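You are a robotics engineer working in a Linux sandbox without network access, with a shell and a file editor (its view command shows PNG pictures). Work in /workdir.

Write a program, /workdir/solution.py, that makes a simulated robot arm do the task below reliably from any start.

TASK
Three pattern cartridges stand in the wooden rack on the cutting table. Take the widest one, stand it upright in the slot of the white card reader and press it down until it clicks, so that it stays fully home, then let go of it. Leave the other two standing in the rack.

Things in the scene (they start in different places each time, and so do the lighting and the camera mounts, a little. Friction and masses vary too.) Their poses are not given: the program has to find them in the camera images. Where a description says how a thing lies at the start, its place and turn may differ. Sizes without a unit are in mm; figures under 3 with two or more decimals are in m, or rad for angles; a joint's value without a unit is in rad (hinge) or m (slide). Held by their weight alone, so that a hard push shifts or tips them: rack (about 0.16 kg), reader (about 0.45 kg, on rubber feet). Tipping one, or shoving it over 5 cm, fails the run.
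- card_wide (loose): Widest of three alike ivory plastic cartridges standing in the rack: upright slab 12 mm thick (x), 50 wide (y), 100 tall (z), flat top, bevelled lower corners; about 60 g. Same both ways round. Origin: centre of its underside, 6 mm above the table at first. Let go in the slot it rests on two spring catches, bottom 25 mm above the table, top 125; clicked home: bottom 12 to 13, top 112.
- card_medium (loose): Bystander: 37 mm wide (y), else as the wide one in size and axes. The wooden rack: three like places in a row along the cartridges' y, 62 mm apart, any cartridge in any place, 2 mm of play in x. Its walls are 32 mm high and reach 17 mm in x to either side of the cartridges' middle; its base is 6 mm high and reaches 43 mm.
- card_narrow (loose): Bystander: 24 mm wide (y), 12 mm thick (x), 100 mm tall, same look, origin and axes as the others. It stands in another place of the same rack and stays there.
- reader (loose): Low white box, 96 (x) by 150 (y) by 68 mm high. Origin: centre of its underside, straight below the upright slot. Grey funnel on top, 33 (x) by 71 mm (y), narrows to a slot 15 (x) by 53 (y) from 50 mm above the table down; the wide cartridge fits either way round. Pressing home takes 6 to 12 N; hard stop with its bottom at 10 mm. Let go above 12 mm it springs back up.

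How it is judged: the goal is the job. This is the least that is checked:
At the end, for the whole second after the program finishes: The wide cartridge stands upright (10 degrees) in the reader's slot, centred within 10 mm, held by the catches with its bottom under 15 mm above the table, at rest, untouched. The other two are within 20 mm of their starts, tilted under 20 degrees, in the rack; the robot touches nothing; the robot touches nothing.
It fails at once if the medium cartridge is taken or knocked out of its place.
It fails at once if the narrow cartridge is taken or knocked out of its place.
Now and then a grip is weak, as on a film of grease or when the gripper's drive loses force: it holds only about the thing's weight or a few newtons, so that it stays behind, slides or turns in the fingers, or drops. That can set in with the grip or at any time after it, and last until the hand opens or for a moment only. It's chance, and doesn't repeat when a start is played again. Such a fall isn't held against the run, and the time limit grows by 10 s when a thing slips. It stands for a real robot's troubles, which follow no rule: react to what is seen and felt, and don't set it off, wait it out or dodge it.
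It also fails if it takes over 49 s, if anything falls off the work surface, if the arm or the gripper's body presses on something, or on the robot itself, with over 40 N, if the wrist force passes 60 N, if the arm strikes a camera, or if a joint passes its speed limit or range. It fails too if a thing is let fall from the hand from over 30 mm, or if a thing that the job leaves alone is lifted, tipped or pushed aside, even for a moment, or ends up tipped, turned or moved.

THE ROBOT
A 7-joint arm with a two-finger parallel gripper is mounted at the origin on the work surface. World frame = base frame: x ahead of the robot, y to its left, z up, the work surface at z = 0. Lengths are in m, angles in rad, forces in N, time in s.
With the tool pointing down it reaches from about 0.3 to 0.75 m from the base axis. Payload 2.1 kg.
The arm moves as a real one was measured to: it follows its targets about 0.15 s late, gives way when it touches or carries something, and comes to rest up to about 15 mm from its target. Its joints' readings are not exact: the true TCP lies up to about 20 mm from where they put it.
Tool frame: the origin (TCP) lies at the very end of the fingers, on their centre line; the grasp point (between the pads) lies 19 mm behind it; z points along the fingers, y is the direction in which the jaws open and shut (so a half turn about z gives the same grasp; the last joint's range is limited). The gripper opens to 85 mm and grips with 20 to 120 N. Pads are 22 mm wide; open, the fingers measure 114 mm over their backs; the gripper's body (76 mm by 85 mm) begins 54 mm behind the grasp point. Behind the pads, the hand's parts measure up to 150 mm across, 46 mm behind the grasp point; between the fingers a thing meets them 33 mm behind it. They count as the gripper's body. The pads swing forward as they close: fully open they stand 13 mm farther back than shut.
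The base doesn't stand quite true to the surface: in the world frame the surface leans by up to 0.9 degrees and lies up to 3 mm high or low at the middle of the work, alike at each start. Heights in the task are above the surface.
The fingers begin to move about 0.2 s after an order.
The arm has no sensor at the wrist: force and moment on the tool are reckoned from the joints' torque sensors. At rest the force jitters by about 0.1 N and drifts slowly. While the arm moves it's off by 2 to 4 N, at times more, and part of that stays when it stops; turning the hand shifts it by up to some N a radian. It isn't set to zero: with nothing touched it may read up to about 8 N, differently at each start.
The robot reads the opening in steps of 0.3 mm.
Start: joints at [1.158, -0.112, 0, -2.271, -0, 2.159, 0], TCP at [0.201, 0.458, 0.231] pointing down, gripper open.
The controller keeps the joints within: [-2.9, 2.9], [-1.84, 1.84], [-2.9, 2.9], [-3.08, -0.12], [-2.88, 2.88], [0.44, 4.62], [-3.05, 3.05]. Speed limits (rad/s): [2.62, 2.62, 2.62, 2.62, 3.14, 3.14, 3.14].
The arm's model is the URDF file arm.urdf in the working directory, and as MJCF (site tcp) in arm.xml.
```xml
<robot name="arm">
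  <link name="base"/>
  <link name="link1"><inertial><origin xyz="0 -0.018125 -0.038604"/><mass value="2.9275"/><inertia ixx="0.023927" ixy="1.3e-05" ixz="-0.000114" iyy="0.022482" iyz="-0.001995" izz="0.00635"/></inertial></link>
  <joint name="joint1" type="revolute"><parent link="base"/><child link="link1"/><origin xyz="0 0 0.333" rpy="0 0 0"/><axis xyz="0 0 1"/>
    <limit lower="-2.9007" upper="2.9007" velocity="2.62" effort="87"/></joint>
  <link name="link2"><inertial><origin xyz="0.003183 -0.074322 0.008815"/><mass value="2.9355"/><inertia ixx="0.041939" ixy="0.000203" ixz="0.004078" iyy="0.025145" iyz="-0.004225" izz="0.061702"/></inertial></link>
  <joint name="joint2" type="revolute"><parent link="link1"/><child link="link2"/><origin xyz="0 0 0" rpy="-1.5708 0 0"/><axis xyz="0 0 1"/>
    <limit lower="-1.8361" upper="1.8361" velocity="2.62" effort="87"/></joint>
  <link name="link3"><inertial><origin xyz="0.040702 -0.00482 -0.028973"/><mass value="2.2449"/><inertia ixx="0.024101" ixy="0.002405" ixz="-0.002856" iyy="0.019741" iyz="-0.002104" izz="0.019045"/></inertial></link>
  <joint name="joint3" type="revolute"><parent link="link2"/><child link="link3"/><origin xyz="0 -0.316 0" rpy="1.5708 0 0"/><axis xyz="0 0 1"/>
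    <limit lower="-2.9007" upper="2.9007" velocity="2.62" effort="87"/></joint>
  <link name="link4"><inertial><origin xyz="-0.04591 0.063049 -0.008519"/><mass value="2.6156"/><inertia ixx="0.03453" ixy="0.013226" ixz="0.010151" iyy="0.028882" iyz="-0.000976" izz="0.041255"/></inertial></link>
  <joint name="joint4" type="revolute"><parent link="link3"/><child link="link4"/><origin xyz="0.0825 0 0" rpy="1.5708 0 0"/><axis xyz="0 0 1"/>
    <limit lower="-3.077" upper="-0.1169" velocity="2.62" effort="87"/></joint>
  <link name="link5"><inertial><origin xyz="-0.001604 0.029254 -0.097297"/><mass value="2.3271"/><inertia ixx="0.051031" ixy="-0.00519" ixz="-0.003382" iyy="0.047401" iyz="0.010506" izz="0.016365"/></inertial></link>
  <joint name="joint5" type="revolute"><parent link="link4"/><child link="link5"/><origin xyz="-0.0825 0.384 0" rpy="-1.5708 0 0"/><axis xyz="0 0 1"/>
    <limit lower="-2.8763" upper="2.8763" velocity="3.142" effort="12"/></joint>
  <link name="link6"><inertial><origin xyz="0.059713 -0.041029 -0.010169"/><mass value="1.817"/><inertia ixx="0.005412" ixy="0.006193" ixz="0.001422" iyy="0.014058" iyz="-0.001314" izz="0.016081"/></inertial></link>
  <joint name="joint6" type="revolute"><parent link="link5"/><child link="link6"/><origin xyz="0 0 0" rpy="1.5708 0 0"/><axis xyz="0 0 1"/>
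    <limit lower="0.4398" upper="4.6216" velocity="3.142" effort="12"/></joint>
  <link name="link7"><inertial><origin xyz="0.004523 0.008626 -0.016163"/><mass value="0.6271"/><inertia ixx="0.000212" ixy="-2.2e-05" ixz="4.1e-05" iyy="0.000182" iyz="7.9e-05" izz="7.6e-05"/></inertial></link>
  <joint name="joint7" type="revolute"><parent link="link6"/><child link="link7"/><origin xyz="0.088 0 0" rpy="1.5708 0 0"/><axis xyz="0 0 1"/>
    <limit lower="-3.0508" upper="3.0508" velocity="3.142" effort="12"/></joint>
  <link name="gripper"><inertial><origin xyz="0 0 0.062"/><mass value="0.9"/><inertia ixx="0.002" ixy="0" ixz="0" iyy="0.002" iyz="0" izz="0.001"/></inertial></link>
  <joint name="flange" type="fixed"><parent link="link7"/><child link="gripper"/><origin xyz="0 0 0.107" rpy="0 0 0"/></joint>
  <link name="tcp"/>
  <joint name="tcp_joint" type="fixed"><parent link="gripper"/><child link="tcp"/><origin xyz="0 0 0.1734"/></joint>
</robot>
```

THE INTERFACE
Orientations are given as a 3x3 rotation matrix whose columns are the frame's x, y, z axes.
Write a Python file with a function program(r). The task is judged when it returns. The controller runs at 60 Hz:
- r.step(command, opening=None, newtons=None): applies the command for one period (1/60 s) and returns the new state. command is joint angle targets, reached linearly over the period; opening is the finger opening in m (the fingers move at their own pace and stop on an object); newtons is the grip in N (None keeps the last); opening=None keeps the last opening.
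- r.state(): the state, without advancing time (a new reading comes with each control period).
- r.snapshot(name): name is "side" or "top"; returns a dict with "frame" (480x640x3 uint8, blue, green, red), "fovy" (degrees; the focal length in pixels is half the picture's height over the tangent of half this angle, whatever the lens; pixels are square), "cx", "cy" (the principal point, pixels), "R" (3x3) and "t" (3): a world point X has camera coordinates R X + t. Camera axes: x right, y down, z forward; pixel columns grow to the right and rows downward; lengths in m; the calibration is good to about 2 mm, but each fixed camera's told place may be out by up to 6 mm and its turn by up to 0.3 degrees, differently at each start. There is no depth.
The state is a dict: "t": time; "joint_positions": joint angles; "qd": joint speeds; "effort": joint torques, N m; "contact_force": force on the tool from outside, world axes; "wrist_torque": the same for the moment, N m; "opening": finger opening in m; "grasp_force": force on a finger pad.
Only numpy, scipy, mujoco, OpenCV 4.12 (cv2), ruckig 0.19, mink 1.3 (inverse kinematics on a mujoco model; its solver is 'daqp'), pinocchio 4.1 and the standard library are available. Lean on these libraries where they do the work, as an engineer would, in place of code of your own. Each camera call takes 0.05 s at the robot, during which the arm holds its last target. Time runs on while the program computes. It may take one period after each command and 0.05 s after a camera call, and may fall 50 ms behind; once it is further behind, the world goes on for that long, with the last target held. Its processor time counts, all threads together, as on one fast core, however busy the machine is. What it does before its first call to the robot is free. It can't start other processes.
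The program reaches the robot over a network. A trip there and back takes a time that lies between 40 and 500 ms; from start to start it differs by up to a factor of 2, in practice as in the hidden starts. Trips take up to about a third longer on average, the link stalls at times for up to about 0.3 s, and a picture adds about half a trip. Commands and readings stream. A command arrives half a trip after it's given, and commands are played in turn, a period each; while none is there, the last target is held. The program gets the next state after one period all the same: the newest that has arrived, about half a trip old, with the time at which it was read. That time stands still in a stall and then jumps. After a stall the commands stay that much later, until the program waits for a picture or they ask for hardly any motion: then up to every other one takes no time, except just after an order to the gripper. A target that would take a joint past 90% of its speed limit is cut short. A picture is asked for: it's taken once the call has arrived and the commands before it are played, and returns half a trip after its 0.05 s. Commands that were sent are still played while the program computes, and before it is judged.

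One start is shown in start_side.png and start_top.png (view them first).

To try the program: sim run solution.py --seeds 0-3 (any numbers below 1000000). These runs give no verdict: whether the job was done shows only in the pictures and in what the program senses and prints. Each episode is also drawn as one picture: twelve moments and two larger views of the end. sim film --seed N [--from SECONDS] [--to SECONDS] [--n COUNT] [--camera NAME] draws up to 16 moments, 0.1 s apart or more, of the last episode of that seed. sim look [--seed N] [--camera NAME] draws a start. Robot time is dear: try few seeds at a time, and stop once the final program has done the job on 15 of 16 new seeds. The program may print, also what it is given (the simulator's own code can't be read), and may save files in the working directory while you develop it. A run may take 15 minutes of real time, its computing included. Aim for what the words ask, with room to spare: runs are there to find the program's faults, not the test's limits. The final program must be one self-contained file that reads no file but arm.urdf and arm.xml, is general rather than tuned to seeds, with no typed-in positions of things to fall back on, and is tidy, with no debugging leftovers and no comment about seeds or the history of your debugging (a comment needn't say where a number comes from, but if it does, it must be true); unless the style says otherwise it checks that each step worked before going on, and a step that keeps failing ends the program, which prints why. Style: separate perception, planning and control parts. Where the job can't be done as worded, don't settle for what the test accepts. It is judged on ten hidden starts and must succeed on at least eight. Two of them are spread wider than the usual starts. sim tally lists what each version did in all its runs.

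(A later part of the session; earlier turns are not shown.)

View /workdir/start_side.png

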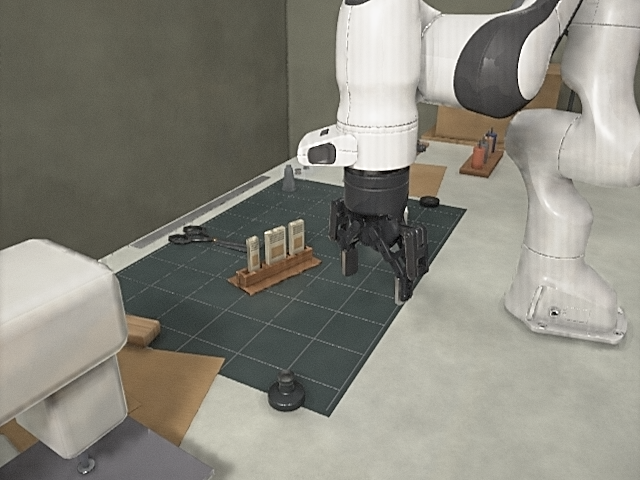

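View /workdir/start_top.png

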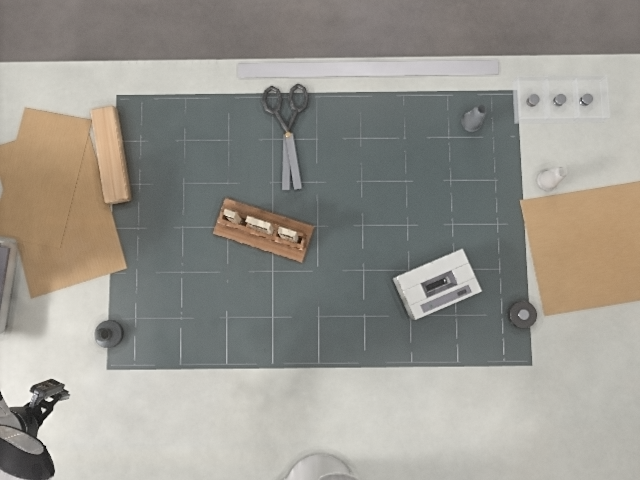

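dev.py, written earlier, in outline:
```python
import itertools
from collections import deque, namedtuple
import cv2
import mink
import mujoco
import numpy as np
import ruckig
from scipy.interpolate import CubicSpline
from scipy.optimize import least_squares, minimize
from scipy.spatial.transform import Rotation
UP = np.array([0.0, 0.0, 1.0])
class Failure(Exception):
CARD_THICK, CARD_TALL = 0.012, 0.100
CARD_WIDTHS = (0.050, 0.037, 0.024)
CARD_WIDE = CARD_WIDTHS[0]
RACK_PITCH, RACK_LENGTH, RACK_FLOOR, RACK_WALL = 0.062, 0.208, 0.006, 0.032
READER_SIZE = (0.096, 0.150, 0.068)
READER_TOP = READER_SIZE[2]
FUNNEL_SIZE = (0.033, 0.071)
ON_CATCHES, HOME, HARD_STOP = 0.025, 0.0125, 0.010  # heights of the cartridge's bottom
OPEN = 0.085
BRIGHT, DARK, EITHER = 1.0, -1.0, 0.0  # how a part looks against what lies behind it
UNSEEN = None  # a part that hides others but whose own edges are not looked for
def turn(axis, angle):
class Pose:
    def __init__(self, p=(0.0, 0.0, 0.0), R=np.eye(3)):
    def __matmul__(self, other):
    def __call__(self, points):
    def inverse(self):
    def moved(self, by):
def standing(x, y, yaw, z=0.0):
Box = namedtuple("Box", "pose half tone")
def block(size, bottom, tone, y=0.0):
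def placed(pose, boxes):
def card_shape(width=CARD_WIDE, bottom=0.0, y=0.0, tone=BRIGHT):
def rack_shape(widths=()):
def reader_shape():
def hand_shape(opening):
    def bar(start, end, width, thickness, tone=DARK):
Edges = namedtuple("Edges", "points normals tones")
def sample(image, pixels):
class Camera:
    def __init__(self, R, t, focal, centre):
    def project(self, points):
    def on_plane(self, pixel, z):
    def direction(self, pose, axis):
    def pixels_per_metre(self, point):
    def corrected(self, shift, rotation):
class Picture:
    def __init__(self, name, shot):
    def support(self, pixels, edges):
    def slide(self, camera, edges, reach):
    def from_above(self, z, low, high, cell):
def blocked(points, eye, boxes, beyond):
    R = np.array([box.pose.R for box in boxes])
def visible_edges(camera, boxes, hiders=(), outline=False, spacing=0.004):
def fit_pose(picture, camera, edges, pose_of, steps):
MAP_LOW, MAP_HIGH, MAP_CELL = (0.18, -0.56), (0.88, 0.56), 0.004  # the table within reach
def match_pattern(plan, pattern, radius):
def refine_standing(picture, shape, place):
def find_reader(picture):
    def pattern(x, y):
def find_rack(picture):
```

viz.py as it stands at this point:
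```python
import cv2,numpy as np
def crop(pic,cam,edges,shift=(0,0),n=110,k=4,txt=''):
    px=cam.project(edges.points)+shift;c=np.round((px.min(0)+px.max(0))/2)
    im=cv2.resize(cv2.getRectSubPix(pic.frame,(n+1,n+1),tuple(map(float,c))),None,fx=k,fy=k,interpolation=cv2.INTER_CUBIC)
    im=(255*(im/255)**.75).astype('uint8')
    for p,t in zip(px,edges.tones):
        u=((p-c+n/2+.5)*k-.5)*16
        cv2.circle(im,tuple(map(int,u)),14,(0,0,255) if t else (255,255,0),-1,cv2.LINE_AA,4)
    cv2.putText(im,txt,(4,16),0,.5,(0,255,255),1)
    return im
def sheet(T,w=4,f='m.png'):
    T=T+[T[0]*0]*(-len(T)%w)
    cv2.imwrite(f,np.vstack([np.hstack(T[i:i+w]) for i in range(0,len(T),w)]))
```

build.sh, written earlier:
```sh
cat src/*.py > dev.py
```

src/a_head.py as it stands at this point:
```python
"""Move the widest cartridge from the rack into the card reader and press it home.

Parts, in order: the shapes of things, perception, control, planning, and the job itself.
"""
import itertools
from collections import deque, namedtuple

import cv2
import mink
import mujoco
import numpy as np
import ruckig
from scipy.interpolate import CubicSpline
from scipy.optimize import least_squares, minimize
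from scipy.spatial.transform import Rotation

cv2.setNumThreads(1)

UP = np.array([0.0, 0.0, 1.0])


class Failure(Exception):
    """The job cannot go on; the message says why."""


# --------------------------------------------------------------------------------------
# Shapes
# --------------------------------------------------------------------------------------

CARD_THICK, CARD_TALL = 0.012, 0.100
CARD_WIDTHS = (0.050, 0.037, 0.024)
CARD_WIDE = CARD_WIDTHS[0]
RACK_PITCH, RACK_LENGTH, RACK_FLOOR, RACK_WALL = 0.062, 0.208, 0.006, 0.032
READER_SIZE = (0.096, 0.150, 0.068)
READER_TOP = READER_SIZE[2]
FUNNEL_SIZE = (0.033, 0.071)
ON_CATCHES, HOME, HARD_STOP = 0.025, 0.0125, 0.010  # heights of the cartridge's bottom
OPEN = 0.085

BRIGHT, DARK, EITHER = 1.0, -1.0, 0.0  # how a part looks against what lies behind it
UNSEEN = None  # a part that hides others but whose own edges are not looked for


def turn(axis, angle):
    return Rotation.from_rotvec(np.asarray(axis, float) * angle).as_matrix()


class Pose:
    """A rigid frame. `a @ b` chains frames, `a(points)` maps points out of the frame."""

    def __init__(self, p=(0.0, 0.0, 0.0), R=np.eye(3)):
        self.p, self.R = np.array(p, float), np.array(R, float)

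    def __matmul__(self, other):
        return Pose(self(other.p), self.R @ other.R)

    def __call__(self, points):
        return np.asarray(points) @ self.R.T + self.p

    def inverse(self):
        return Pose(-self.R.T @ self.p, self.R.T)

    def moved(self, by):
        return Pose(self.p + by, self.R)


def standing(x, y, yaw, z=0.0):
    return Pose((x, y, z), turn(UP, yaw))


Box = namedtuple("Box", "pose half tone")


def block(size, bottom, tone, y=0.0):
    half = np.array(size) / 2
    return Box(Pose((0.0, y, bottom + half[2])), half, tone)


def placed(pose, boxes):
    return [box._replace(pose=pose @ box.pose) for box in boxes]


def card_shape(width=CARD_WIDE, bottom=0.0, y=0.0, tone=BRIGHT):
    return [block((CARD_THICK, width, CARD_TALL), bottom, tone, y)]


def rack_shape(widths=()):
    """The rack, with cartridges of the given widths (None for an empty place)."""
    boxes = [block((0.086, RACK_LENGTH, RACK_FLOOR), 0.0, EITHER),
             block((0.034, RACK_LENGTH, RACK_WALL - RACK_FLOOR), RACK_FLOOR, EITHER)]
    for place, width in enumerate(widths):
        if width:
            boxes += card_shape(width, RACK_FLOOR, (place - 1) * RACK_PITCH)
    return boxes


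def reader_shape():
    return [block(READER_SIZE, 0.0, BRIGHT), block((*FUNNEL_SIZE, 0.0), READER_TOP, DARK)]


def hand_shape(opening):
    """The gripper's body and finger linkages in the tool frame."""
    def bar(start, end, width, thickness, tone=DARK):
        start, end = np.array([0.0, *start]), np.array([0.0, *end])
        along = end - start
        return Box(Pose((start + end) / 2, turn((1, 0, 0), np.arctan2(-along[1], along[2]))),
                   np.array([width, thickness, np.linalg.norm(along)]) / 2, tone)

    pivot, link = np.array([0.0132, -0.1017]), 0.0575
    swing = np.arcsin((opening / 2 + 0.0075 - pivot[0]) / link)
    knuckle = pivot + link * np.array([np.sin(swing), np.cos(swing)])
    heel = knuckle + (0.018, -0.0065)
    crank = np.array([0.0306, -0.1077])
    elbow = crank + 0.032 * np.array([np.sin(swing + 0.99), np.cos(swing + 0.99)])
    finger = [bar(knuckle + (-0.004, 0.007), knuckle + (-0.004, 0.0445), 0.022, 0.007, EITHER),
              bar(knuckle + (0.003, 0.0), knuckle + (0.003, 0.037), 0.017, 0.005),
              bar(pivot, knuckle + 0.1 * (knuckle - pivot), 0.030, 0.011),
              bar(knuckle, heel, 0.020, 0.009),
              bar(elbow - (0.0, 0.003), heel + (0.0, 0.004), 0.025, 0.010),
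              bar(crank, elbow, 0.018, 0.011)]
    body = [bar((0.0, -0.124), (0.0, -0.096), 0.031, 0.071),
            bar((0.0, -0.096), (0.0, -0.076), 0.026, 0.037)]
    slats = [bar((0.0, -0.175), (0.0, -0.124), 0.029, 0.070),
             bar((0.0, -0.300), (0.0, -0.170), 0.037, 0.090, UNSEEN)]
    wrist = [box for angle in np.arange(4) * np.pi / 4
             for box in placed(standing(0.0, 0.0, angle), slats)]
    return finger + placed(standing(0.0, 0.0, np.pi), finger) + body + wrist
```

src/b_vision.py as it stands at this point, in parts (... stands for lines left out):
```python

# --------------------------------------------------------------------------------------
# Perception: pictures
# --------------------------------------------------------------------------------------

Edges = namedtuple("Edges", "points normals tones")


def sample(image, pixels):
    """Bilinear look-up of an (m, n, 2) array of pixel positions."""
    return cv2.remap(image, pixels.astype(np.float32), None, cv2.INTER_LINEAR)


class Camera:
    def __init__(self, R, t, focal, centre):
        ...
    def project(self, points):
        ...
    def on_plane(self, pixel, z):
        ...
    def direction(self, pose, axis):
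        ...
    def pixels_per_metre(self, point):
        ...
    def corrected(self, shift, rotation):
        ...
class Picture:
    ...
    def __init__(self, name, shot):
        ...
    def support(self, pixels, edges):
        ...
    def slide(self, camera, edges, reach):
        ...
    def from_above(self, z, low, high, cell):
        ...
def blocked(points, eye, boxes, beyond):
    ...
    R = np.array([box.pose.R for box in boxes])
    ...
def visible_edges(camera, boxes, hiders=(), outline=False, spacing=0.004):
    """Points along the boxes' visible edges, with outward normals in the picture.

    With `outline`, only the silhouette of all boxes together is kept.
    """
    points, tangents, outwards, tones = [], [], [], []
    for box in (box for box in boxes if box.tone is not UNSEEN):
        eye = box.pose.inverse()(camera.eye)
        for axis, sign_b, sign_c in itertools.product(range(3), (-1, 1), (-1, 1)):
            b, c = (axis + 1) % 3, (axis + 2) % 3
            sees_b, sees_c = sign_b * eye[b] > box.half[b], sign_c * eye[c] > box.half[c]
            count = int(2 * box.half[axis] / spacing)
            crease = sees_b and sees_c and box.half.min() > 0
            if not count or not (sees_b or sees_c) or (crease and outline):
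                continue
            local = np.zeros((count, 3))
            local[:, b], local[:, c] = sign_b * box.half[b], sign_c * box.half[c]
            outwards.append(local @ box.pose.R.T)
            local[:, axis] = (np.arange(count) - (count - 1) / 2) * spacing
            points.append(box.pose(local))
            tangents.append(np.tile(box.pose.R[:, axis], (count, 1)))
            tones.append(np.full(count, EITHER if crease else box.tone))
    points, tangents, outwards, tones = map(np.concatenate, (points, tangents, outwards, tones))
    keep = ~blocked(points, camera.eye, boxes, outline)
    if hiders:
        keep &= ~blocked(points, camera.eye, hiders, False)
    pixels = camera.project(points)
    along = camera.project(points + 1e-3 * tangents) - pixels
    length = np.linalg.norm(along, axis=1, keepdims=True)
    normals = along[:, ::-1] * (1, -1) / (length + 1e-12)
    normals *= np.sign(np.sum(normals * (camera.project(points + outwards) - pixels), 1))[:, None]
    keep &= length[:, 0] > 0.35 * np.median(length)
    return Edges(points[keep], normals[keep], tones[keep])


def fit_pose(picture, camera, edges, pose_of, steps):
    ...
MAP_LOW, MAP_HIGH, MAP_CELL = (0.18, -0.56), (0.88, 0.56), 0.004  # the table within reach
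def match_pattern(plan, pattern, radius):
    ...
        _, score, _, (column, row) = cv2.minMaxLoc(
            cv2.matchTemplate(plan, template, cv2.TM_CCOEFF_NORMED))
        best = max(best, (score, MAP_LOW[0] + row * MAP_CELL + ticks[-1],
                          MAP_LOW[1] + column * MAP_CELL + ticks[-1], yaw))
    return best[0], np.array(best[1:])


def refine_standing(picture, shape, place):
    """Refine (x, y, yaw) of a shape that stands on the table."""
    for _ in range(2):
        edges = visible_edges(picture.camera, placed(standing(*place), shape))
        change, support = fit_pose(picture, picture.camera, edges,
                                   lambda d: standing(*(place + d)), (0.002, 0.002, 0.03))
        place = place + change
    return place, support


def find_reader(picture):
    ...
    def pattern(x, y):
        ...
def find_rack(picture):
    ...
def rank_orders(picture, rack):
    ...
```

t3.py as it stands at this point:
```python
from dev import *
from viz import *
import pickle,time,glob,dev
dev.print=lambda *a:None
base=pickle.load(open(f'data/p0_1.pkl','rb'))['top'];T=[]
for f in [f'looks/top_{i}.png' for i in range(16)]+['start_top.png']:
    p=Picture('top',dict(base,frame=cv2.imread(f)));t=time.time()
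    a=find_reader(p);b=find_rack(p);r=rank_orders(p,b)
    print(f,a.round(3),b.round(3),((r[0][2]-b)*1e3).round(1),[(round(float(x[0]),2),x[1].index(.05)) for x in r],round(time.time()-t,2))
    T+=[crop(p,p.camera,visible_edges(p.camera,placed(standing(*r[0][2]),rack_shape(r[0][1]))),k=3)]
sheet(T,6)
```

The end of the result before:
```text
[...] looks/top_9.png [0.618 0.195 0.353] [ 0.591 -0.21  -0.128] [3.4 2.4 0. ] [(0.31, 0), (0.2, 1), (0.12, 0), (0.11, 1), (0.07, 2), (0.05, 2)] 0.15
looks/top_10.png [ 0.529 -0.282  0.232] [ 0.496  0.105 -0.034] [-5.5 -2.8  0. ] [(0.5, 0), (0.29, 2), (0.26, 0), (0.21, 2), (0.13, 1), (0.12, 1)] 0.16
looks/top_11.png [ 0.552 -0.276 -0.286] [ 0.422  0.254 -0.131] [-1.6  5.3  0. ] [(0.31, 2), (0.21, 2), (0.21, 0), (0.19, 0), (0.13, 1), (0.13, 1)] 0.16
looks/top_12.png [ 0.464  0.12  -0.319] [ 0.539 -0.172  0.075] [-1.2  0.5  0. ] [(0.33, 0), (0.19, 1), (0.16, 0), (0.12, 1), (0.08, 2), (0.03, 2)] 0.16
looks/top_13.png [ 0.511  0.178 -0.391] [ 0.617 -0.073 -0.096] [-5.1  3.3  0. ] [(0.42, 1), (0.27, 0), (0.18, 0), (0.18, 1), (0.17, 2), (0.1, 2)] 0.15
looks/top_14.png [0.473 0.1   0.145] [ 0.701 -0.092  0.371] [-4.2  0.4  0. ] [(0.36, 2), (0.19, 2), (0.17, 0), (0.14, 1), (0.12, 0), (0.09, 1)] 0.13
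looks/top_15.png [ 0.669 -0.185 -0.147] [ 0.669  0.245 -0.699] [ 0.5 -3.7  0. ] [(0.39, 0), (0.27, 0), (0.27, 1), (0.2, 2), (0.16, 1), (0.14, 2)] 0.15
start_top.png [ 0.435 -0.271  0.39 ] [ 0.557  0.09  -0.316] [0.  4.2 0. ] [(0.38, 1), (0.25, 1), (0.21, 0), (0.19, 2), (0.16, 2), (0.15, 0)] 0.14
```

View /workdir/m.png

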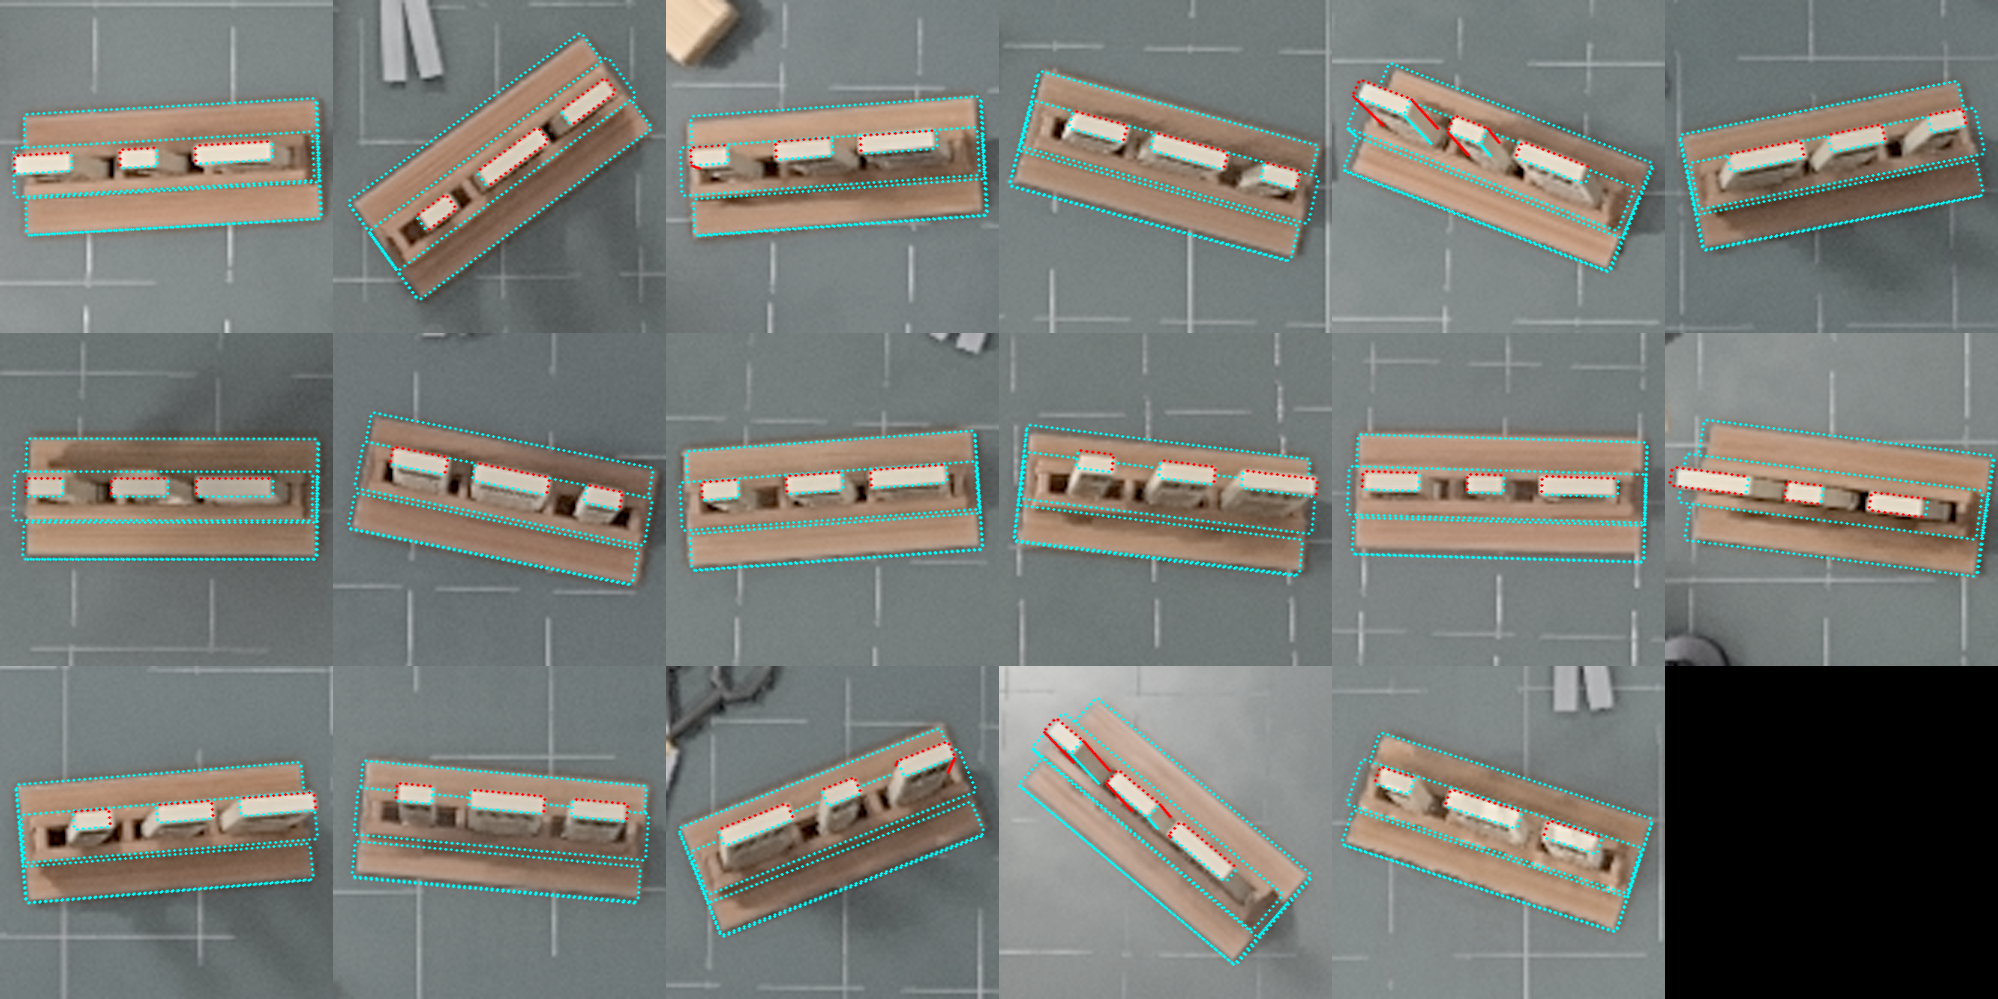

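```bash
cd /workdir; python - <<'E'
s=open('src/a_head.py').read()
s=s.replace("block((0.034, RACK_LENGTH, ","block((0.034, 0.196, ")
open('src/a_head.py','w').write(s)
s=open('src/b_vision.py').read()
i=s.index("def refine_standing")
s=s[:i]+'''def refine_standing(picture, shape, place, spacing=0.004):
    """Refine (x, y, yaw) of a shape that stands on the table."""
    camera = picture.camera
    edges = visible_edges(camera, placed(standing(*place), shape), spacing=spacing)
    shift, _ = picture.slide(camera, edges, 4)
    middle = edges.points.mean(axis=0)
    place = place + camera.on_plane(camera.project(middle) + shift, middle[2]) - middle
    edges = visible_edges(camera, placed(standing(*place), shape), spacing=spacing)
    change, support = fit_pose(picture, camera, edges,
                               lambda d: standing(*(place + d)), (0.002, 0.002, 0.03))
    return place + change, support


def find_reader(picture):
    """(x, y, yaw) of the white box with the dark funnel, from the top picture."""
    def pattern(x, y):
        lid = (x < READER_SIZE[0] / 2) & (y < READER_SIZE[1] / 2)
        return lid & ~((x < FUNNEL_SIZE[0] / 2) & (y < FUNNEL_SIZE[1] / 2))

    whiteness = picture.from_above(READER_TOP, MAP_LOW, MAP_HIGH, MAP_CELL)[..., 0].copy()
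    match, place = match_pattern(whiteness, pattern, 0.085)
    for _ in range(2):
        place, support = refine_standing(picture, reader_shape(), place)
    print("DBG reader", place.round(4), round(match, 2), round(support, 2))
    if match < 0.4 or support < 0.25:
        raise Failure("the reader was not found in the top picture")
    return place


def find_rack(picture):
    """(x, y, yaw) of the brown rack and its cartridges' widths, from the top picture."""
    plan = picture.from_above(RACK_FLOOR, MAP_LOW, MAP_HIGH, MAP_CELL)
    redness = np.clip(plan[..., 2] - plan[..., 1], 0.0, 0.25)
    match, rough = match_pattern(redness, lambda x, y: (x < 0.043) & (y < RACK_LENGTH / 2), 0.11)
    if match < 0.5:
        raise Failure("the rack was not found in the top picture")
    rough, _ = refine_standing(picture, rack_shape()[:1], rough)

    ranking = []
    for widths in itertools.permutations(CARD_WIDTHS):
        tops = [box._replace(pose=box.pose.moved(UP * CARD_TALL / 2), half=box.half * (1, 1, 0))
                for box in rack_shape(widths)[2:]]
        place, support = refine_standing(picture, tops, rough, spacing=0.002)
        edges = visible_edges(picture.camera, placed(standing(*place), tops), spacing=0.002)
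        row = picture.camera.direction(standing(*place), 1)
        ends = edges.only(np.abs(edges.normals @ row) > 0.7)  # the edges that tell the widths
        support += picture.support(picture.camera.project(ends.points)[None], ends)[0]
        ranking.append((support / 2, widths, place))
    support, widths, place = max(ranking, key=lambda entry: entry[0])
    rival = max(score for score, other, _ in ranking
                if other.index(CARD_WIDE) != widths.index(CARD_WIDE))
    print("DBG rack", place.round(4), widths, round(match, 2), round(support, 2), round(rival, 2), (place-rough).round(3))
    if support < max(0.15, rival + 0.03):
        raise Failure("the top picture does not show which cartridge is the widest")
    return place, widths
'''
s=s.replace('''Edges = namedtuple("Edges", "points normals tones")
''','''class Edges(namedtuple("Edges", "points normals tones")):
    """World points on a shape's edges, with their outward normals in a picture."""

    def only(self, chosen):
        return Edges(*(part[chosen] for part in self))
''').replace("Edges(points[keep], normals[keep], tones[keep])","Edges(points, normals, tones).only(keep)")
open('src/b_vision.py','w').write(s)
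s=open('t3.py').read()
open('t3.py','w').write('''from dev import *
import pickle,time
base=pickle.load(open(f'data/p0_1.pkl','rb'))['top'];T=[]
for f in [f'looks/top_{i}.png' for i in range(16)]+['start_top.png']:
    p=Picture('top',dict(base,frame=cv2.imread(f)));t=time.time()
    find_rack(p)
print(time.time()-t)
''')
E
cat > src/c_scene.py <<'E'


# --------------------------------------------------------------------------------------
# Perception: the scene
# --------------------------------------------------------------------------------------

Sighting = namedtuple("Sighting", "camera subject points pixels")


class Scene:
    """Where the rack, the reader and the hand are, in one frame that all pictures agree on.

    Joint readings and camera mounts are both a little off. Their errors are estimated
    together with the things' places from everything sighted so far.
    """

    # Spread of each unknown: joint offsets, two cameras (place, turn), rack, reader.
    SPREAD = np.concatenate([[0.01] * 7, ([0.003] * 3 + [0.0025] * 3) * 2, [0.02, 0.02, 0.003] * 2])
    SLOT = {"top": 7, "side": 13, "rack": 19, "reader": 22}
    PIXEL_NOISE = 0.4

    def __init__(self, kinematics, top):
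        self.kinematics = kinematics
        self.told = {"top": top.camera}
        self.errors = np.zeros(len(self.SPREAD))
        self.sightings = []
        self.hand_seen = False
        rack, self.widths = find_rack(top)
        self.first = {"rack": standing(*rack), "reader": standing(*find_reader(top))}
        for name, height in (("rack", RACK_FLOOR + CARD_TALL), ("reader", READER_TOP)):
            point = np.array([[0.0, 0.0, height]])
            self.sightings.append(
                Sighting("top", name, point, top.camera.project(self.first[name](point))))

    @property
    def joint_offsets(self):
        return self.errors[:7]

    def camera(self, name, errors=None):
        errors = self.errors if errors is None else errors
        return self.told[name].corrected(*errors[self.SLOT[name]:][:6].reshape(2, 3))

    def pose(self, subject, errors=None):
        """Pose of "rack" or "reader", or of the hand for a vector of joint readings."""
        errors = self.errors if errors is None else errors
        if isinstance(subject, str):
            return self.first[subject].moved(errors[self.SLOT[subject]:][:3])
        return self.kinematics.forward(subject + errors[:7])

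    def card_in_rack(self):
        y = (self.widths.index(CARD_WIDE) - 1) * RACK_PITCH
        return self.pose("rack") @ Pose((0.0, y, RACK_FLOOR))

    def card_in_reader(self, height):
        return self.pose("reader") @ Pose((0.0, 0.0, height))

    def shape(self, name, with_wide=False):
        if name == "reader":
            return placed(self.pose(name), reader_shape())
        widths = [w if with_wide or w != CARD_WIDE else None for w in self.widths]
        return placed(self.pose(name), rack_shape(widths))

    def fixtures(self):
        return self.shape("rack") + self.shape("reader")

    def hand(self, state):
        return placed(self.pose(state["joint_positions"]), hand_shape(state["opening"]))

    def sight_thing(self, picture, state, name):
        """Add the side camera's view of the full rack or of the reader."""
        self.told.setdefault(picture.name, picture.camera)
        camera = self.camera(picture.name)
        other = "reader" if name == "rack" else "rack"
        boxes = self.shape(name, True)
        edges = visible_edges(camera, boxes, self.shape(other, True) + self.hand(state))
        if name == "rack":
            edges = edges.only(edges.points[:, 2] > RACK_WALL + 0.01)
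        middle = edges.points.mean(axis=0, keepdims=True)
        shift, support = picture.slide(camera, edges, 0.018 * camera.pixels_per_metre(middle[0]))
        DBG(picture, camera, edges, shift, f"{name} {support:.2f} {shift.round(1)}")
        if support < 0.1:
            return False
        self.sightings.append(Sighting(picture.name, name, self.pose(name).inverse()(middle),
                                       camera.project(middle) + shift))
        self.adjust()
        return True

    def sight_hand(self, picture, state, hiders=()):
        """Add a view of the hand: two points on its axis, so its lean counts too."""
        self.told.setdefault(picture.name, picture.camera)
        camera, joints = self.camera(picture.name), state["joint_positions"]
        pose = self.pose(joints)
        edges = visible_edges(camera, self.hand(state), hiders, outline=True)
        middle = pose((0.0, 0.0, -0.07))
        scale = camera.pixels_per_metre(middle)
        shift, support = picture.slide(camera, edges, (0.018 if self.hand_seen else 0.036) * scale)
        shifted = Camera(camera.R, camera.t, camera.focal, camera.centre + shift)
        sight_line = (middle - camera.eye) / np.linalg.norm(middle - camera.eye)

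        def nudged(d):
            across = camera.R.T @ (d[0], d[1], 0.0) / scale
            return Pose(middle + across, turn(sight_line, d[2])) @ pose.moved(-middle)

        change, support = fit_pose(picture, shifted, edges, nudged, (0.7, 0.7, 0.02))
        DBG(picture, shifted, edges._replace(points=(nudged(change) @ pose.inverse())(edges.points)), 0, f"hand {support:.2f} {shift.round(1)} {change[2]:.3f}")
        if support < 0.1:
            return False
        axis = np.array([[0.0, 0.0, -0.03], [0.0, 0.0, -0.11]])
        self.sightings.append(
            Sighting(picture.name, joints, axis, shifted.project(nudged(change)(axis))))
        self.hand_seen = True
        self.adjust()
        return True

    def adjust(self):
        def residuals(x):
            errors = x * self.SPREAD
            cameras = {name: self.camera(name, errors) for name in self.told}
            misses = np.concatenate([
                cameras[s.camera].project(self.pose(s.subject, errors)(s.points)) - s.pixels
                for s in self.sightings]).ravel() / self.PIXEL_NOISE
            return np.append(misses / (1 + (misses / 3) ** 2) ** 0.25, x)  # softens outliers

        result = least_squares(residuals, self.errors / self.SPREAD, ftol=1e-2, method="lm",
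                               x_scale=1.0)
        self.errors = result.x * self.SPREAD
        self.DBGres = (result.fun[:-25] * .4).round(1)

    def sight_held_card(self, picture, state, expected):
        """The cartridge's pose in the tool frame, which may have slid or turned, or None."""
        camera, hand = self.camera(picture.name), self.pose(state["joint_positions"])
        hiders = self.hand(state) + self.fixtures()
        pivot = expected.inverse()((0.0, 0.0, -0.019))

        def slipped(d):
            return hand @ expected @ Pose(pivot, turn((1, 0, 0), d[2])) @ Pose((0.0, *d[:2]) - pivot)

        def edges_at(d):
            return visible_edges(camera, placed(slipped(d), card_shape(tone=EITHER)), hiders,
                                 spacing=0.003)

        best, best_score = None, -1.0
        for roll in np.radians(np.arange(-45, 46, 3)):
            edges = edges_at((0.0, 0.0, roll))
            slides = np.arange(-0.036, 0.02, 0.002)
            points = edges.points + slides[:, None, None] * slipped((0.0, 0.0, roll)).R[:, 2]
            scores = picture.support(camera.project(points), edges) - 0.05 * abs(roll) - abs(slides)
            if scores.max() > best_score:
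                best, best_score = np.array([0.0, slides[scores.argmax()], roll]), scores.max()
        change, support = fit_pose(picture, camera, edges_at(best), lambda d: slipped(best + d),
                                   (0.002, 0.002, 0.03))
        DBG(picture, camera, edges_at(best + change), 0, f"held {support:.2f} {(best + change).round(3)}")
        return hand.inverse() @ slipped(best + change) if support > 0.08 else None

    def card_support(self, picture, state, poses):
        """How well the picture shows the wide cartridge at each of the poses."""
        camera, hiders = self.camera(picture.name), self.hand(state) + self.fixtures()
        supports = []
        for pose in poses:
            edges = visible_edges(camera, placed(pose, card_shape(tone=EITHER)), hiders, spacing=0.002)
            edges = edges.only(pose.inverse()(edges.points)[:, 2] > CARD_TALL - 0.012)
            shift, support = picture.slide(camera, edges, 1)
            DBG(picture, camera, edges, shift, f"card {support:.2f} {shift.round(1)}")
            supports.append(support)
        return supports
E
cat > src/d_control.py <<'E'


# --------------------------------------------------------------------------------------
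# Control
# --------------------------------------------------------------------------------------

PERIOD = 1 / 60
JOINT_LOW = np.array([-2.9, -1.84, -2.9, -3.08, -2.88, 0.44, -3.05])
JOINT_HIGH = np.array([2.9, 1.84, 2.9, -0.12, 2.88, 4.62, 3.05])


class Kinematics:
    def __init__(self):
        self.model = mujoco.MjModel.from_xml_path("arm.xml")
        self.data = mujoco.MjData(self.model)
        self.configuration = mink.Configuration(self.model)
        self.reach = mink.FrameTask("tcp", "site", 1.0, 0.5, lm_damping=0.1)
        self.elbow_up = mink.PostureTask(self.model, cost=[0, 0, 0.02, 0, 0, 0, 0])
        self.elbow_up.set_target(np.zeros(7))
        self.limits = [mink.ConfigurationLimit(self.model, min_distance_from_limits=0.08)]

    def forward(self, joints):
        self.data.qpos[:] = joints
        mujoco.mj_kinematics(self.model, self.data)
        return Pose(self.data.site_xpos[0], self.data.site_xmat[0].reshape(3, 3))

    def jacobian(self, joints):
        self.forward(joints)
        mujoco.mj_comPos(self.model, self.data)
        jacobian = np.zeros((6, 7))
        mujoco.mj_jacSite(self.model, self.data, jacobian[:3], jacobian[3:], 0)
        return jacobian

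    def inverse(self, pose, seed):
        """Joint angles near `seed` that reach the pose, or None."""
        self.configuration.update(np.clip(seed, JOINT_LOW + 0.1, JOINT_HIGH - 0.1))
        self.reach.set_target(
            mink.SE3.from_rotation_and_translation(mink.SO3.from_matrix(pose.R), pose.p))
        for _ in range(40):
            step = mink.solve_ik(self.configuration, [self.reach, self.elbow_up], 1.0, "daqp",
                                 damping=1e-6, limits=self.limits)
            self.configuration.integrate_inplace(step / max(1.0, 2 * np.abs(step).max()), 1.0)
            if np.abs(step).max() < 1e-4:
                break
        miss = np.linalg.norm(self.reach.compute_error(self.configuration))
        return self.configuration.q.copy() if miss < 2e-3 else None


def profile(start, goal, speed, acceleration):
    """A jerk-limited straight move, as one row of positions per control period."""
    size = len(start)
    request, path = ruckig.InputParameter(size), ruckig.Trajectory(size)
    request.current_position, request.target_position = list(start), list(goal)
    request.max_velocity, request.max_acceleration = list(speed), list(acceleration)
    request.max_jerk = [6 * a for a in acceleration]
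    request.synchronization = ruckig.Synchronization.Phase
    ruckig.Ruckig(size).calculate(request, path)
    times = np.minimum(np.arange(1, path.duration / PERIOD + 2) * PERIOD, path.duration)
    return np.array([path.at_time(t)[0] for t in times])


class Arm:
    """Drives the compliant arm so that its joint readings follow a reference.

    The arm behaves like springs at the tool and at the joints, with dry friction. The
    torque that friction, sag and any wanted push need is turned into a lead of the targets.
    """

    TOOL_STIFFNESS = np.diag([400.0] * 3 + [15.0] * 3)
    JOINT_STIFFNESS = np.diag([40.0, 30.0, 50.0, 25.0, 35.0, 25.0, 10.0])
    FRICTION = np.array([0.42, 0.42, 0.42, 0.45, 0.68, 0.80, 0.38])
    SAG = 1.3  # N
    LAG_PERIODS = 13
    TRIM_RATE = 2.5  # 1/s

    def __init__(self, robot, kinematics):
        self.robot, self.kinematics = robot, kinematics
        self.state = robot.state()
        self.reference = np.array(self.state["joint_positions"])
        self.history = deque([self.reference] * self.LAG_PERIODS, self.LAG_PERIODS)
        self.trim, self.rub = np.zeros(7), np.zeros(7)
        self.fresh = True

    @property
    def joints(self):
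        return self.state["joint_positions"]

    def step(self, reference, correct=True, push=0.0, opening=None, newtons=None):
        """One period. `correct` fights tracking errors; `push` is a downward force in N."""
        velocity = (reference - self.reference) / PERIOD
        self.reference = reference
        self.history.append(reference)
        jacobian = self.kinematics.jacobian(reference)
        stiffness = jacobian.T @ self.TOOL_STIFFNESS @ jacobian + self.JOINT_STIFFNESS

        error = np.zeros(7)
        if correct:
            error = self.history[0] - self.joints
            travel = reference - self.history[0]
            error -= travel * (travel @ error) / (travel @ travel + 1e-6)  # mere lateness
            if self.fresh and np.abs(travel).max() < 0.08:
                trim = self.TRIM_RATE * PERIOD * stiffness @ np.clip(error, -0.008, 0.008)
                self.trim = np.clip(self.trim + trim, -1.5, 1.5)
        self.trim *= 1 - PERIOD * np.clip(np.abs(velocity).max() - 0.4, 0.0, 1.0) * 3
        direction = np.clip(velocity / 0.01 + np.clip(error / 0.003, -1, 1), -1, 1)
        self.rub += 0.3 * (self.FRICTION * direction - self.rub)
        torque = self.rub + self.trim + jacobian[2] * (self.SAG - push)

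        target = np.clip(reference + np.linalg.solve(stiffness, torque), JOINT_LOW, JOINT_HIGH)
        before = self.state["t"]
        self.state = self.robot.step(target, opening, newtons)
        self.fresh = self.state["t"] > before
        DBGLOG.append((reference, target, self.state, push))

    def follow(self, path, correct=True, stop=None):
        """Play a path of joint references. Returns False if `stop` ended it early."""
        for reference in path:
            self.step(reference, correct)
            if stop and stop():
                return False
        return True

    def hold(self, seconds, correct=True):
        """Stay for this long by the robot's own clock, which waits out stalls of the link."""
        end = self.state["t"] + seconds
        while self.state["t"] < end:
            self.step(self.reference, correct)

    def settle(self, tolerance, patience=1.2):
        """Wait until the hand is still and this close to the reference. Returns its miss."""
        goal, end = self.kinematics.forward(self.reference), self.state["t"] + patience
        tips = np.array([[0.0, 0.0, 0.05], [0.02, 0.0, -0.03]])
        recent = deque(maxlen=7)
        while True:
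            self.step(self.reference)
            if not self.fresh:
                continue
            recent.append(self.kinematics.forward(self.joints)(tips))
            miss = np.linalg.norm(recent[-1] - goal(tips), axis=1).max()
            still = len(recent) == recent.maxlen and np.abs(recent[-1] - recent[0]).max() < 5e-4
            if (still and miss < tolerance) or self.state["t"] > end:
                print("DBG settle", round(self.state["t"], 2), round(self.state["t"] - end + patience, 2), round(miss * 1e3, 1))
                return miss

    def fingers(self, opening, newtons=None):
        """Move the fingers and wait until they rest. Returns the opening reached."""
        self.step(self.reference, False, opening=opening, newtons=newtons)
        start, last, since = self.state["t"], self.state["opening"], self.state["t"] + 0.5
        while self.state["t"] < min(since + 0.15, start + 3.0):
            self.step(self.reference, False)
            if abs(self.state["opening"] - last) > 5e-4:
                last, since = self.state["opening"], max(self.state["t"], start + 0.5)
        return self.state["opening"]

    def relax(self):
        """Make the present position the reference."""
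        self.follow(np.linspace(self.reference, self.joints, 10), correct=False)

    def look(self, name):
        picture = Picture(name, self.robot.snapshot(name))
        self.state = self.robot.state()
        return picture
E
cat > src/e_plan.py <<'E'


# --------------------------------------------------------------------------------------
# Planning
# --------------------------------------------------------------------------------------

GRIP_DEPTH = 0.031  # of the fingertips below the cartridge's top
HALF_TURN = standing(0.0, 0.0, np.pi)
# The tool frame on a standing cartridge: fingers down, jaws across its thickness.
TOP_GRASP = Pose((0.0, 0.0, CARD_TALL - GRIP_DEPTH), [[0, 1, 0], [1, 0, 0], [0, 0, -1]])


def display_pose(site, eye):
    """A hand pose over a site, leaning sideways so that the top camera sees the fingers."""
    point = np.array([min(site[0], 0.6), np.clip(site[1], -0.27, 0.27), 0.19])
    sight = np.arctan2(point[1] - eye[1], eye[2] - point[2])
    lean = -0.82 + sight if point[1] > -0.08 else 0.98 + sight
    return Pose(point, turn((1, 0, 0), lean) @ TOP_GRASP.R)


class Planner:
    """Turns hand poses in the scene's frame into paths of joint readings."""

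    SPEED = np.array([1.3, 1.3, 1.3, 1.3, 1.8, 1.8, 2.0])
    ACCELERATION = np.array([3.0, 3.0, 3.0, 3.0, 5.0, 5.0, 6.0])

    def __init__(self, kinematics, scene):
        self.kinematics, self.scene = kinematics, scene

    def joints_for(self, pose, near):
        joints = self.kinematics.inverse(pose, near + self.scene.joint_offsets)
        return None if joints is None else joints - self.scene.joint_offsets

    def choose(self, poses, start):
        """Index and joints of the pose that is quickest to reach, well inside the limits."""
        options = []
        for index, pose in enumerate(poses):
            bearing = np.arctan2(pose.p[1], pose.p[0])
            twist = bearing - np.arctan2(pose.R[1, 1], pose.R[0, 1]) - np.pi / 2
            seed = np.array([bearing, 0, 0, -2.2, 0, 2.2, (twist + np.pi) % (2 * np.pi) - np.pi])
            joints = self.joints_for(pose, seed)
            if joints is not None:
                margin = min((joints - JOINT_LOW).min(), (JOINT_HIGH - joints).min())
                cost = (np.abs(joints - start) / self.SPEED).max() + 10 * max(0.0, 0.4 - margin)
                options.append((cost, index, joints))
        if not options:
            raise Failure("a needed hand pose is out of reach")
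        return min(options, key=lambda option: option[0])[1:]

    def swing(self, start, goal, pace=1.0):
        return profile(start, goal, self.SPEED * pace, self.ACCELERATION * pace ** 2)

    def line(self, start, goal, speed, acceleration=0.6):
        """A straight move of the hand from the joint readings `start` to the pose `goal`."""
        begin = self.scene.pose(start)
        rotation = Rotation.from_matrix(goal.R @ begin.R.T).as_rotvec()
        length = max(np.linalg.norm(goal.p - begin.p), 0.1 * np.linalg.norm(rotation), 1e-3)
        shares, knots = np.linspace(0, 1, 2 + int(length / 0.03)), [start]
        for share in shares[1:]:
            pose = Pose(begin.p + share * (goal.p - begin.p), turn(rotation, share) @ begin.R)
            knots.append(self.joints_for(pose, knots[-1]))
            if knots[-1] is None:
                raise Failure("a straight move of the hand leaves the arm's reach")
        progress = profile([0.0], [length], [speed], [acceleration])[:, 0] / length
        return CubicSpline(shares, knots)(progress)
E
cat > src/f_job.py <<'E'


# --------------------------------------------------------------------------------------
# The job
# --------------------------------------------------------------------------------------

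GRIP_FORCE = 70.0
PRESS_FORCE = 20.0
CARRY_HEIGHT = 0.140  # of the cartridge's bottom: well over the ones left in the rack
TRIES = 3


class Job:
    def __init__(self, robot, kinematics):
        self.arm = Arm(robot, kinematics)
        self.scene = Scene(kinematics, self.arm.look("top"))
        self.planner = Planner(kinematics, self.scene)
        self.in_hand = None  # the cartridge's pose in the tool frame

    def run(self):
        for name in ("reader", "rack"):
            self.survey(name)
        self.pick(self.scene.card_in_rack())
        self.lift()
        self.insert()
        self.press()
        self.let_go()
        picture = self.arm.look("side")
        print(self.scene.card_support(picture, self.arm.state, [self.scene.card_in_reader(h) for h in (HOME, ON_CATCHES)]))

    # ---- moves

    def hand(self):
        return self.scene.pose(self.arm.joints)

    def card(self):
        return self.hand() @ self.in_hand

    def holding(self):
        return self.arm.state["opening"] > CARD_THICK / 2

    def swing_to(self, poses, pace=1.0):
        """Go to the handiest of the poses and return its index."""
        index, joints = self.planner.choose(poses, self.arm.reference)
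        self.arm.follow(self.planner.swing(self.arm.reference, joints, pace))
        return index

    def line_to(self, pose, speed, correct=True, stop=None):
        return self.arm.follow(self.planner.line(self.arm.reference, pose, speed), correct, stop)

    def bump_guard(self, newtons):
        """A test for whether the force on the hand has grown this much from now."""
        idle = self.arm.state["contact_force"]
        return lambda: np.linalg.norm(self.arm.state["contact_force"] - idle) > newtons

    # ---- steps

    def survey(self, name):
        """Show the hand to both cameras over the rack or the reader."""
        arm, scene = self.arm, self.scene
        for attempt in range(TRIES):
            pose = display_pose(scene.pose(name).p, scene.camera("top").eye)
            pose = pose.moved(attempt * np.array([-0.03, 0.0, 0.02]))
            self.swing_to([pose, pose @ HALF_TURN])
            arm.settle(0.02)
            side, top = arm.look("side"), arm.look("top")
            if (scene.sight_thing(side, arm.state, name) and scene.sight_hand(side, arm.state)
                    and scene.sight_hand(top, arm.state)):
                return
        raise Failure(f"the cameras do not show the hand and the {name} clearly")

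    def pick(self, card):
        arm, scene = self.arm, self.scene
        grasps = [TOP_GRASP, TOP_GRASP @ HALF_TURN]
        above = UP * (GRIP_DEPTH + 0.035)
        grasp = grasps[self.swing_to([(card @ g).moved(above) for g in grasps])]
        arm.settle(0.005)
        scene.sight_hand(arm.look("side"), arm.state)
        card = scene.card_in_rack()
        self.line_to(card @ grasp, 0.12, stop=self.bump_guard(12))
        arm.settle(0.001)
        DBGSHOT(self, "pregrasp")
        print("DBG opening", arm.fingers(0.0, GRIP_FORCE), arm.state["grasp_force"], arm.state["t"])
        self.in_hand = grasp.inverse()
        DBGSHOT(self, "grasp")

    def lift(self):
        pose = self.scene.pose(self.arm.reference)
        self.line_to(pose.moved(UP * (CARRY_HEIGHT - self.card().p[2])), 0.12)

    def insert(self):
        arm, scene = self.arm, self.scene
        ways = [Pose(), HALF_TURN]
        height = READER_TOP + 0.045
        way = ways[self.swing_to([scene.card_in_reader(height) @ w @ self.in_hand.inverse() for w in ways], 0.7)]
        arm.settle(0.005)
        picture = arm.look("side")
        scene.sight_hand(picture, arm.state, placed(self.card(), card_shape()))
        self.in_hand = scene.sight_held_card(picture, arm.state, self.in_hand)
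        self.grip = way @ self.in_hand.inverse()
        self.line_to(scene.card_in_reader(READER_TOP + 0.008) @ self.grip, 0.1)
        arm.settle(0.0012)
        DBGSHOT(self, "preinsert")
        print("DBG insert", self.line_to(scene.card_in_reader(ON_CATCHES) @ self.grip, 0.05, False, self.bump_guard(10)), arm.state["t"])

    def press(self):
        arm, scene = self.arm, self.scene
        self.line_to(scene.card_in_reader(HARD_STOP) @ self.grip, 0.05, False)
        for push in np.minimum(np.arange(0, PRESS_FORCE + 5, 15 * PERIOD), PRESS_FORCE):
            arm.step(arm.reference, False, push)
            if self.card().p[2] - scene.pose("reader").p[2] < HARD_STOP - 0.005:
                break
        print("DBG pressed", scene.pose("reader").inverse()(self.card().p), push, arm.state["t"])
        for push in np.linspace(push, 0, 15):
            arm.step(arm.reference, False, push)
        arm.relax()

    def let_go(self):
        self.arm.fingers(OPEN)
        self.line_to(self.hand().moved(UP * 0.08), 0.2)
        self.arm.settle(0.02)


def program(r):
    kinematics = Kinematics()
    try:
        Job(r, kinematics).run()
    except Failure as failure:
        print(f"Stopped: {failure}.")
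E
cat > src/z_dbg.py <<'E'

DBGLOG=[];DBGPICS=[];DBGRAW=[]
def DBG(picture,camera,edges,shift,txt):
    print("DBG",picture.name,txt)
    DBGPICS.append((picture.frame,camera.project(edges.points)+shift,edges.tones,txt))
def DBGSHOT(job,txt):
    if not SHOTS: return
    p=job.arm.look("side");c=job.scene.camera("side")
    DBG(p,c,visible_edges(c,job.scene.hand(job.arm.state),outline=True),0,txt)
SHOTS=True
_program=program
def program(r):
    import pickle,traceback,os,zlib
    class R:
        step=staticmethod(r.step);state=staticmethod(r.state)
        def snapshot(s,n):
            x=r.snapshot(n);DBGRAW.append((n,x,r.state()));return x
    np.set_printoptions(suppress=True,linewidth=160)
    try: _program(R())
    except Exception: print(traceback.format_exc())
    key="%06x"%(zlib.crc32(DBGRAW[0][1]["t"].tobytes())&0xffffff);print("KEY",key,r.state()["t"])
    pickle.dump((DBGLOG,DBGPICS,DBGRAW),open(f"data/run_{key}.pkl","wb"))
E
cat > show.py <<'E'
import sys,pickle,cv2,numpy as np
from viz import sheet
T=[]
for key in sys.argv[1:]:
  for fr,px,tones,txt in pickle.load(open(f'data/run_{key}.pkl','rb'))[1]:
    n,k=104,3
    if not len(px): continue
    c=np.round((px.min(0)+px.max(0))/2)
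    im=cv2.resize(cv2.getRectSubPix(fr,(n+1,n+1),tuple(map(float,c))),None,fx=k,fy=k,interpolation=cv2.INTER_CUBIC)
    im=(255*(im/255)**.8).astype('uint8')
    for p,t in zip(px,tones):
        cv2.circle(im,tuple(map(int,((p-c+n/2+.5)*k-.5)*16)),9,(0,0,255),-1,cv2.LINE_AA,4)
    cv2.putText(im,txt,(4,16),0,.48,(0,255,255),1);T.append(im)
sheet(T,6)
E
sh build.sh; python t3.py; sim run dev.py --seeds 0
```

```text
DBG rack [0.4471 0.2428 0.0499] (0.05, 0.024, 0.037) 0.92 0.49 0.25 [0.    0.001 0.001]
DBG rack [ 0.4436 -0.105   0.6206] (0.037, 0.05, 0.024) 0.94 0.53 0.31 [0.    0.003 0.003]
DBG rack [0.5121 0.2506 0.0855] (0.05, 0.037, 0.024) 0.9 0.47 0.24 [-0.003 -0.003 -0.001]
DBG rack [ 0.4901 -0.2055 -0.2699] (0.024, 0.05, 0.037) 0.91 0.47 0.19 [-0.003  0.003  0.005]
DBG rack [ 0.6721  0.232  -0.3655] (0.05, 0.024, 0.037) 0.9 0.37 0.29 [-0.003 -0.     0.008]
DBG rack [ 0.5891 -0.2111  0.1918] (0.024, 0.037, 0.05) 0.91 0.25 0.14 [-0.001  0.001  0.003]
DBG rack [ 0.4691  0.229  -0.0222] (0.05, 0.037, 0.024) 0.93 0.46 0.22 [-0.002  0.001 -0.015]
DBG rack [ 0.5282 -0.0894 -0.1961] (0.024, 0.05, 0.037) 0.92 0.49 0.32 [0.001 0.003 0.004]
DBG rack [0.5129 0.1373 0.0718] (0.05, 0.037, 0.024) 0.92 0.52 0.25 [-0.002 -0.002  0.006]
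DBG rack [ 0.5942 -0.2072 -0.1013] (0.05, 0.037, 0.024) 0.93 0.34 0.22 [-0.002  0.003 -0.002]
DBG rack [ 0.4906  0.103  -0.0234] (0.05, 0.024, 0.037) 0.93 0.49 0.3 [-0.004 -0.003  0.006]
DBG rack [ 0.4206  0.2596 -0.1326] (0.037, 0.024, 0.05) 0.93 0.31 0.21 [-0.003 -0.     0.004]
DBG rack [ 0.538  -0.1716  0.077 ] (0.05, 0.037, 0.024) 0.92 0.34 0.19 [-0.001  0.001 -0.002]
DBG rack [ 0.6119 -0.07   -0.0941] (0.037, 0.05, 0.024) 0.92 0.42 0.27 [-0.004  0.002  0.012]
DBG rack [ 0.6969 -0.0918  0.3745] (0.037, 0.024, 0.05) 0.91 0.37 0.2 [-0.004  0.001  0.001]
DBG rack [ 0.6696  0.2406 -0.7103] (0.05, 0.037, 0.024) 0.93 0.4 0.27 [-0.005 -0.     0.001]
DBG rack [ 0.5571  0.0944 -0.319 ] (0.037, 0.05, 0.024) 0.92 0.38 0.21 [-0.004 -0.001  0.009]
0.13338994979858398
seed 0: ran (24.14 s, 0.38 s of it while the program computed)
  peaks (forces smoothed over 0.04 s; joint_speed as a share of its limit): {'wrist_N': 29.56, 'joint_speed': 0.52}
  printed:
    DBG rack [0.4471 0.2428 0.0504] (0.05, 0.024, 0.037) 0.92 0.5 0.25 [0.    0.001 0.002]
    DBG reader [ 0.5224 -0.0619  0.177 ] 0.84 0.65
    DBG settle 2.57 0.98 5.2
    DBG side reader 0.53 [2.3 2.7]
    DBG side hand 0.38 [1.5 3.5] -0.029
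    DBG top hand 0.42 [-1.7  1.2] 0.013
    DBG settle 4.79 0.83 5.8
    DBG side rack 0.45 [0.8 2.6]
    DBG side hand 0.43 [0.5 2.2] -0.020
    DBG top hand 0.41 [-1.6 -0.3] 0.015
    DBG settle 6.95 0.78 1.0
    DBG side hand 0.35 [-0.   0.5] -0.003
    DBG settle 9.22 1.22 1.7
    DBG side pregrasp
    DBG opening 0.010920000000000001 68.4917414188385 10.2833
    DBG side grasp
    DBG settle 14.14 0.81 0.6
    DBG side hand 0.45 [-0.5  0.8] -0.006
    DBG side held 0.46 [ 0.004 -0.    -0.003]
    DBG settle 16.12 1.12 0.8
    DBG side preinsert
    DBG insert True 17.5417
    DBG pressed [-0.00334841  0.00255471  0.00882302] 20.0 19.775
    DBG settle 22.55 0.45 3.2
    DBG side card 0.45 [-0.1  0. ]
    DBG side card 0.16 [-1.4  1.6]
    [0.4525099576072428, 0.15524214528594626]
    KEY 616340 22.825
seed 0 drawn, picture: /workdir/pics/film_4_0.png
1 run
```

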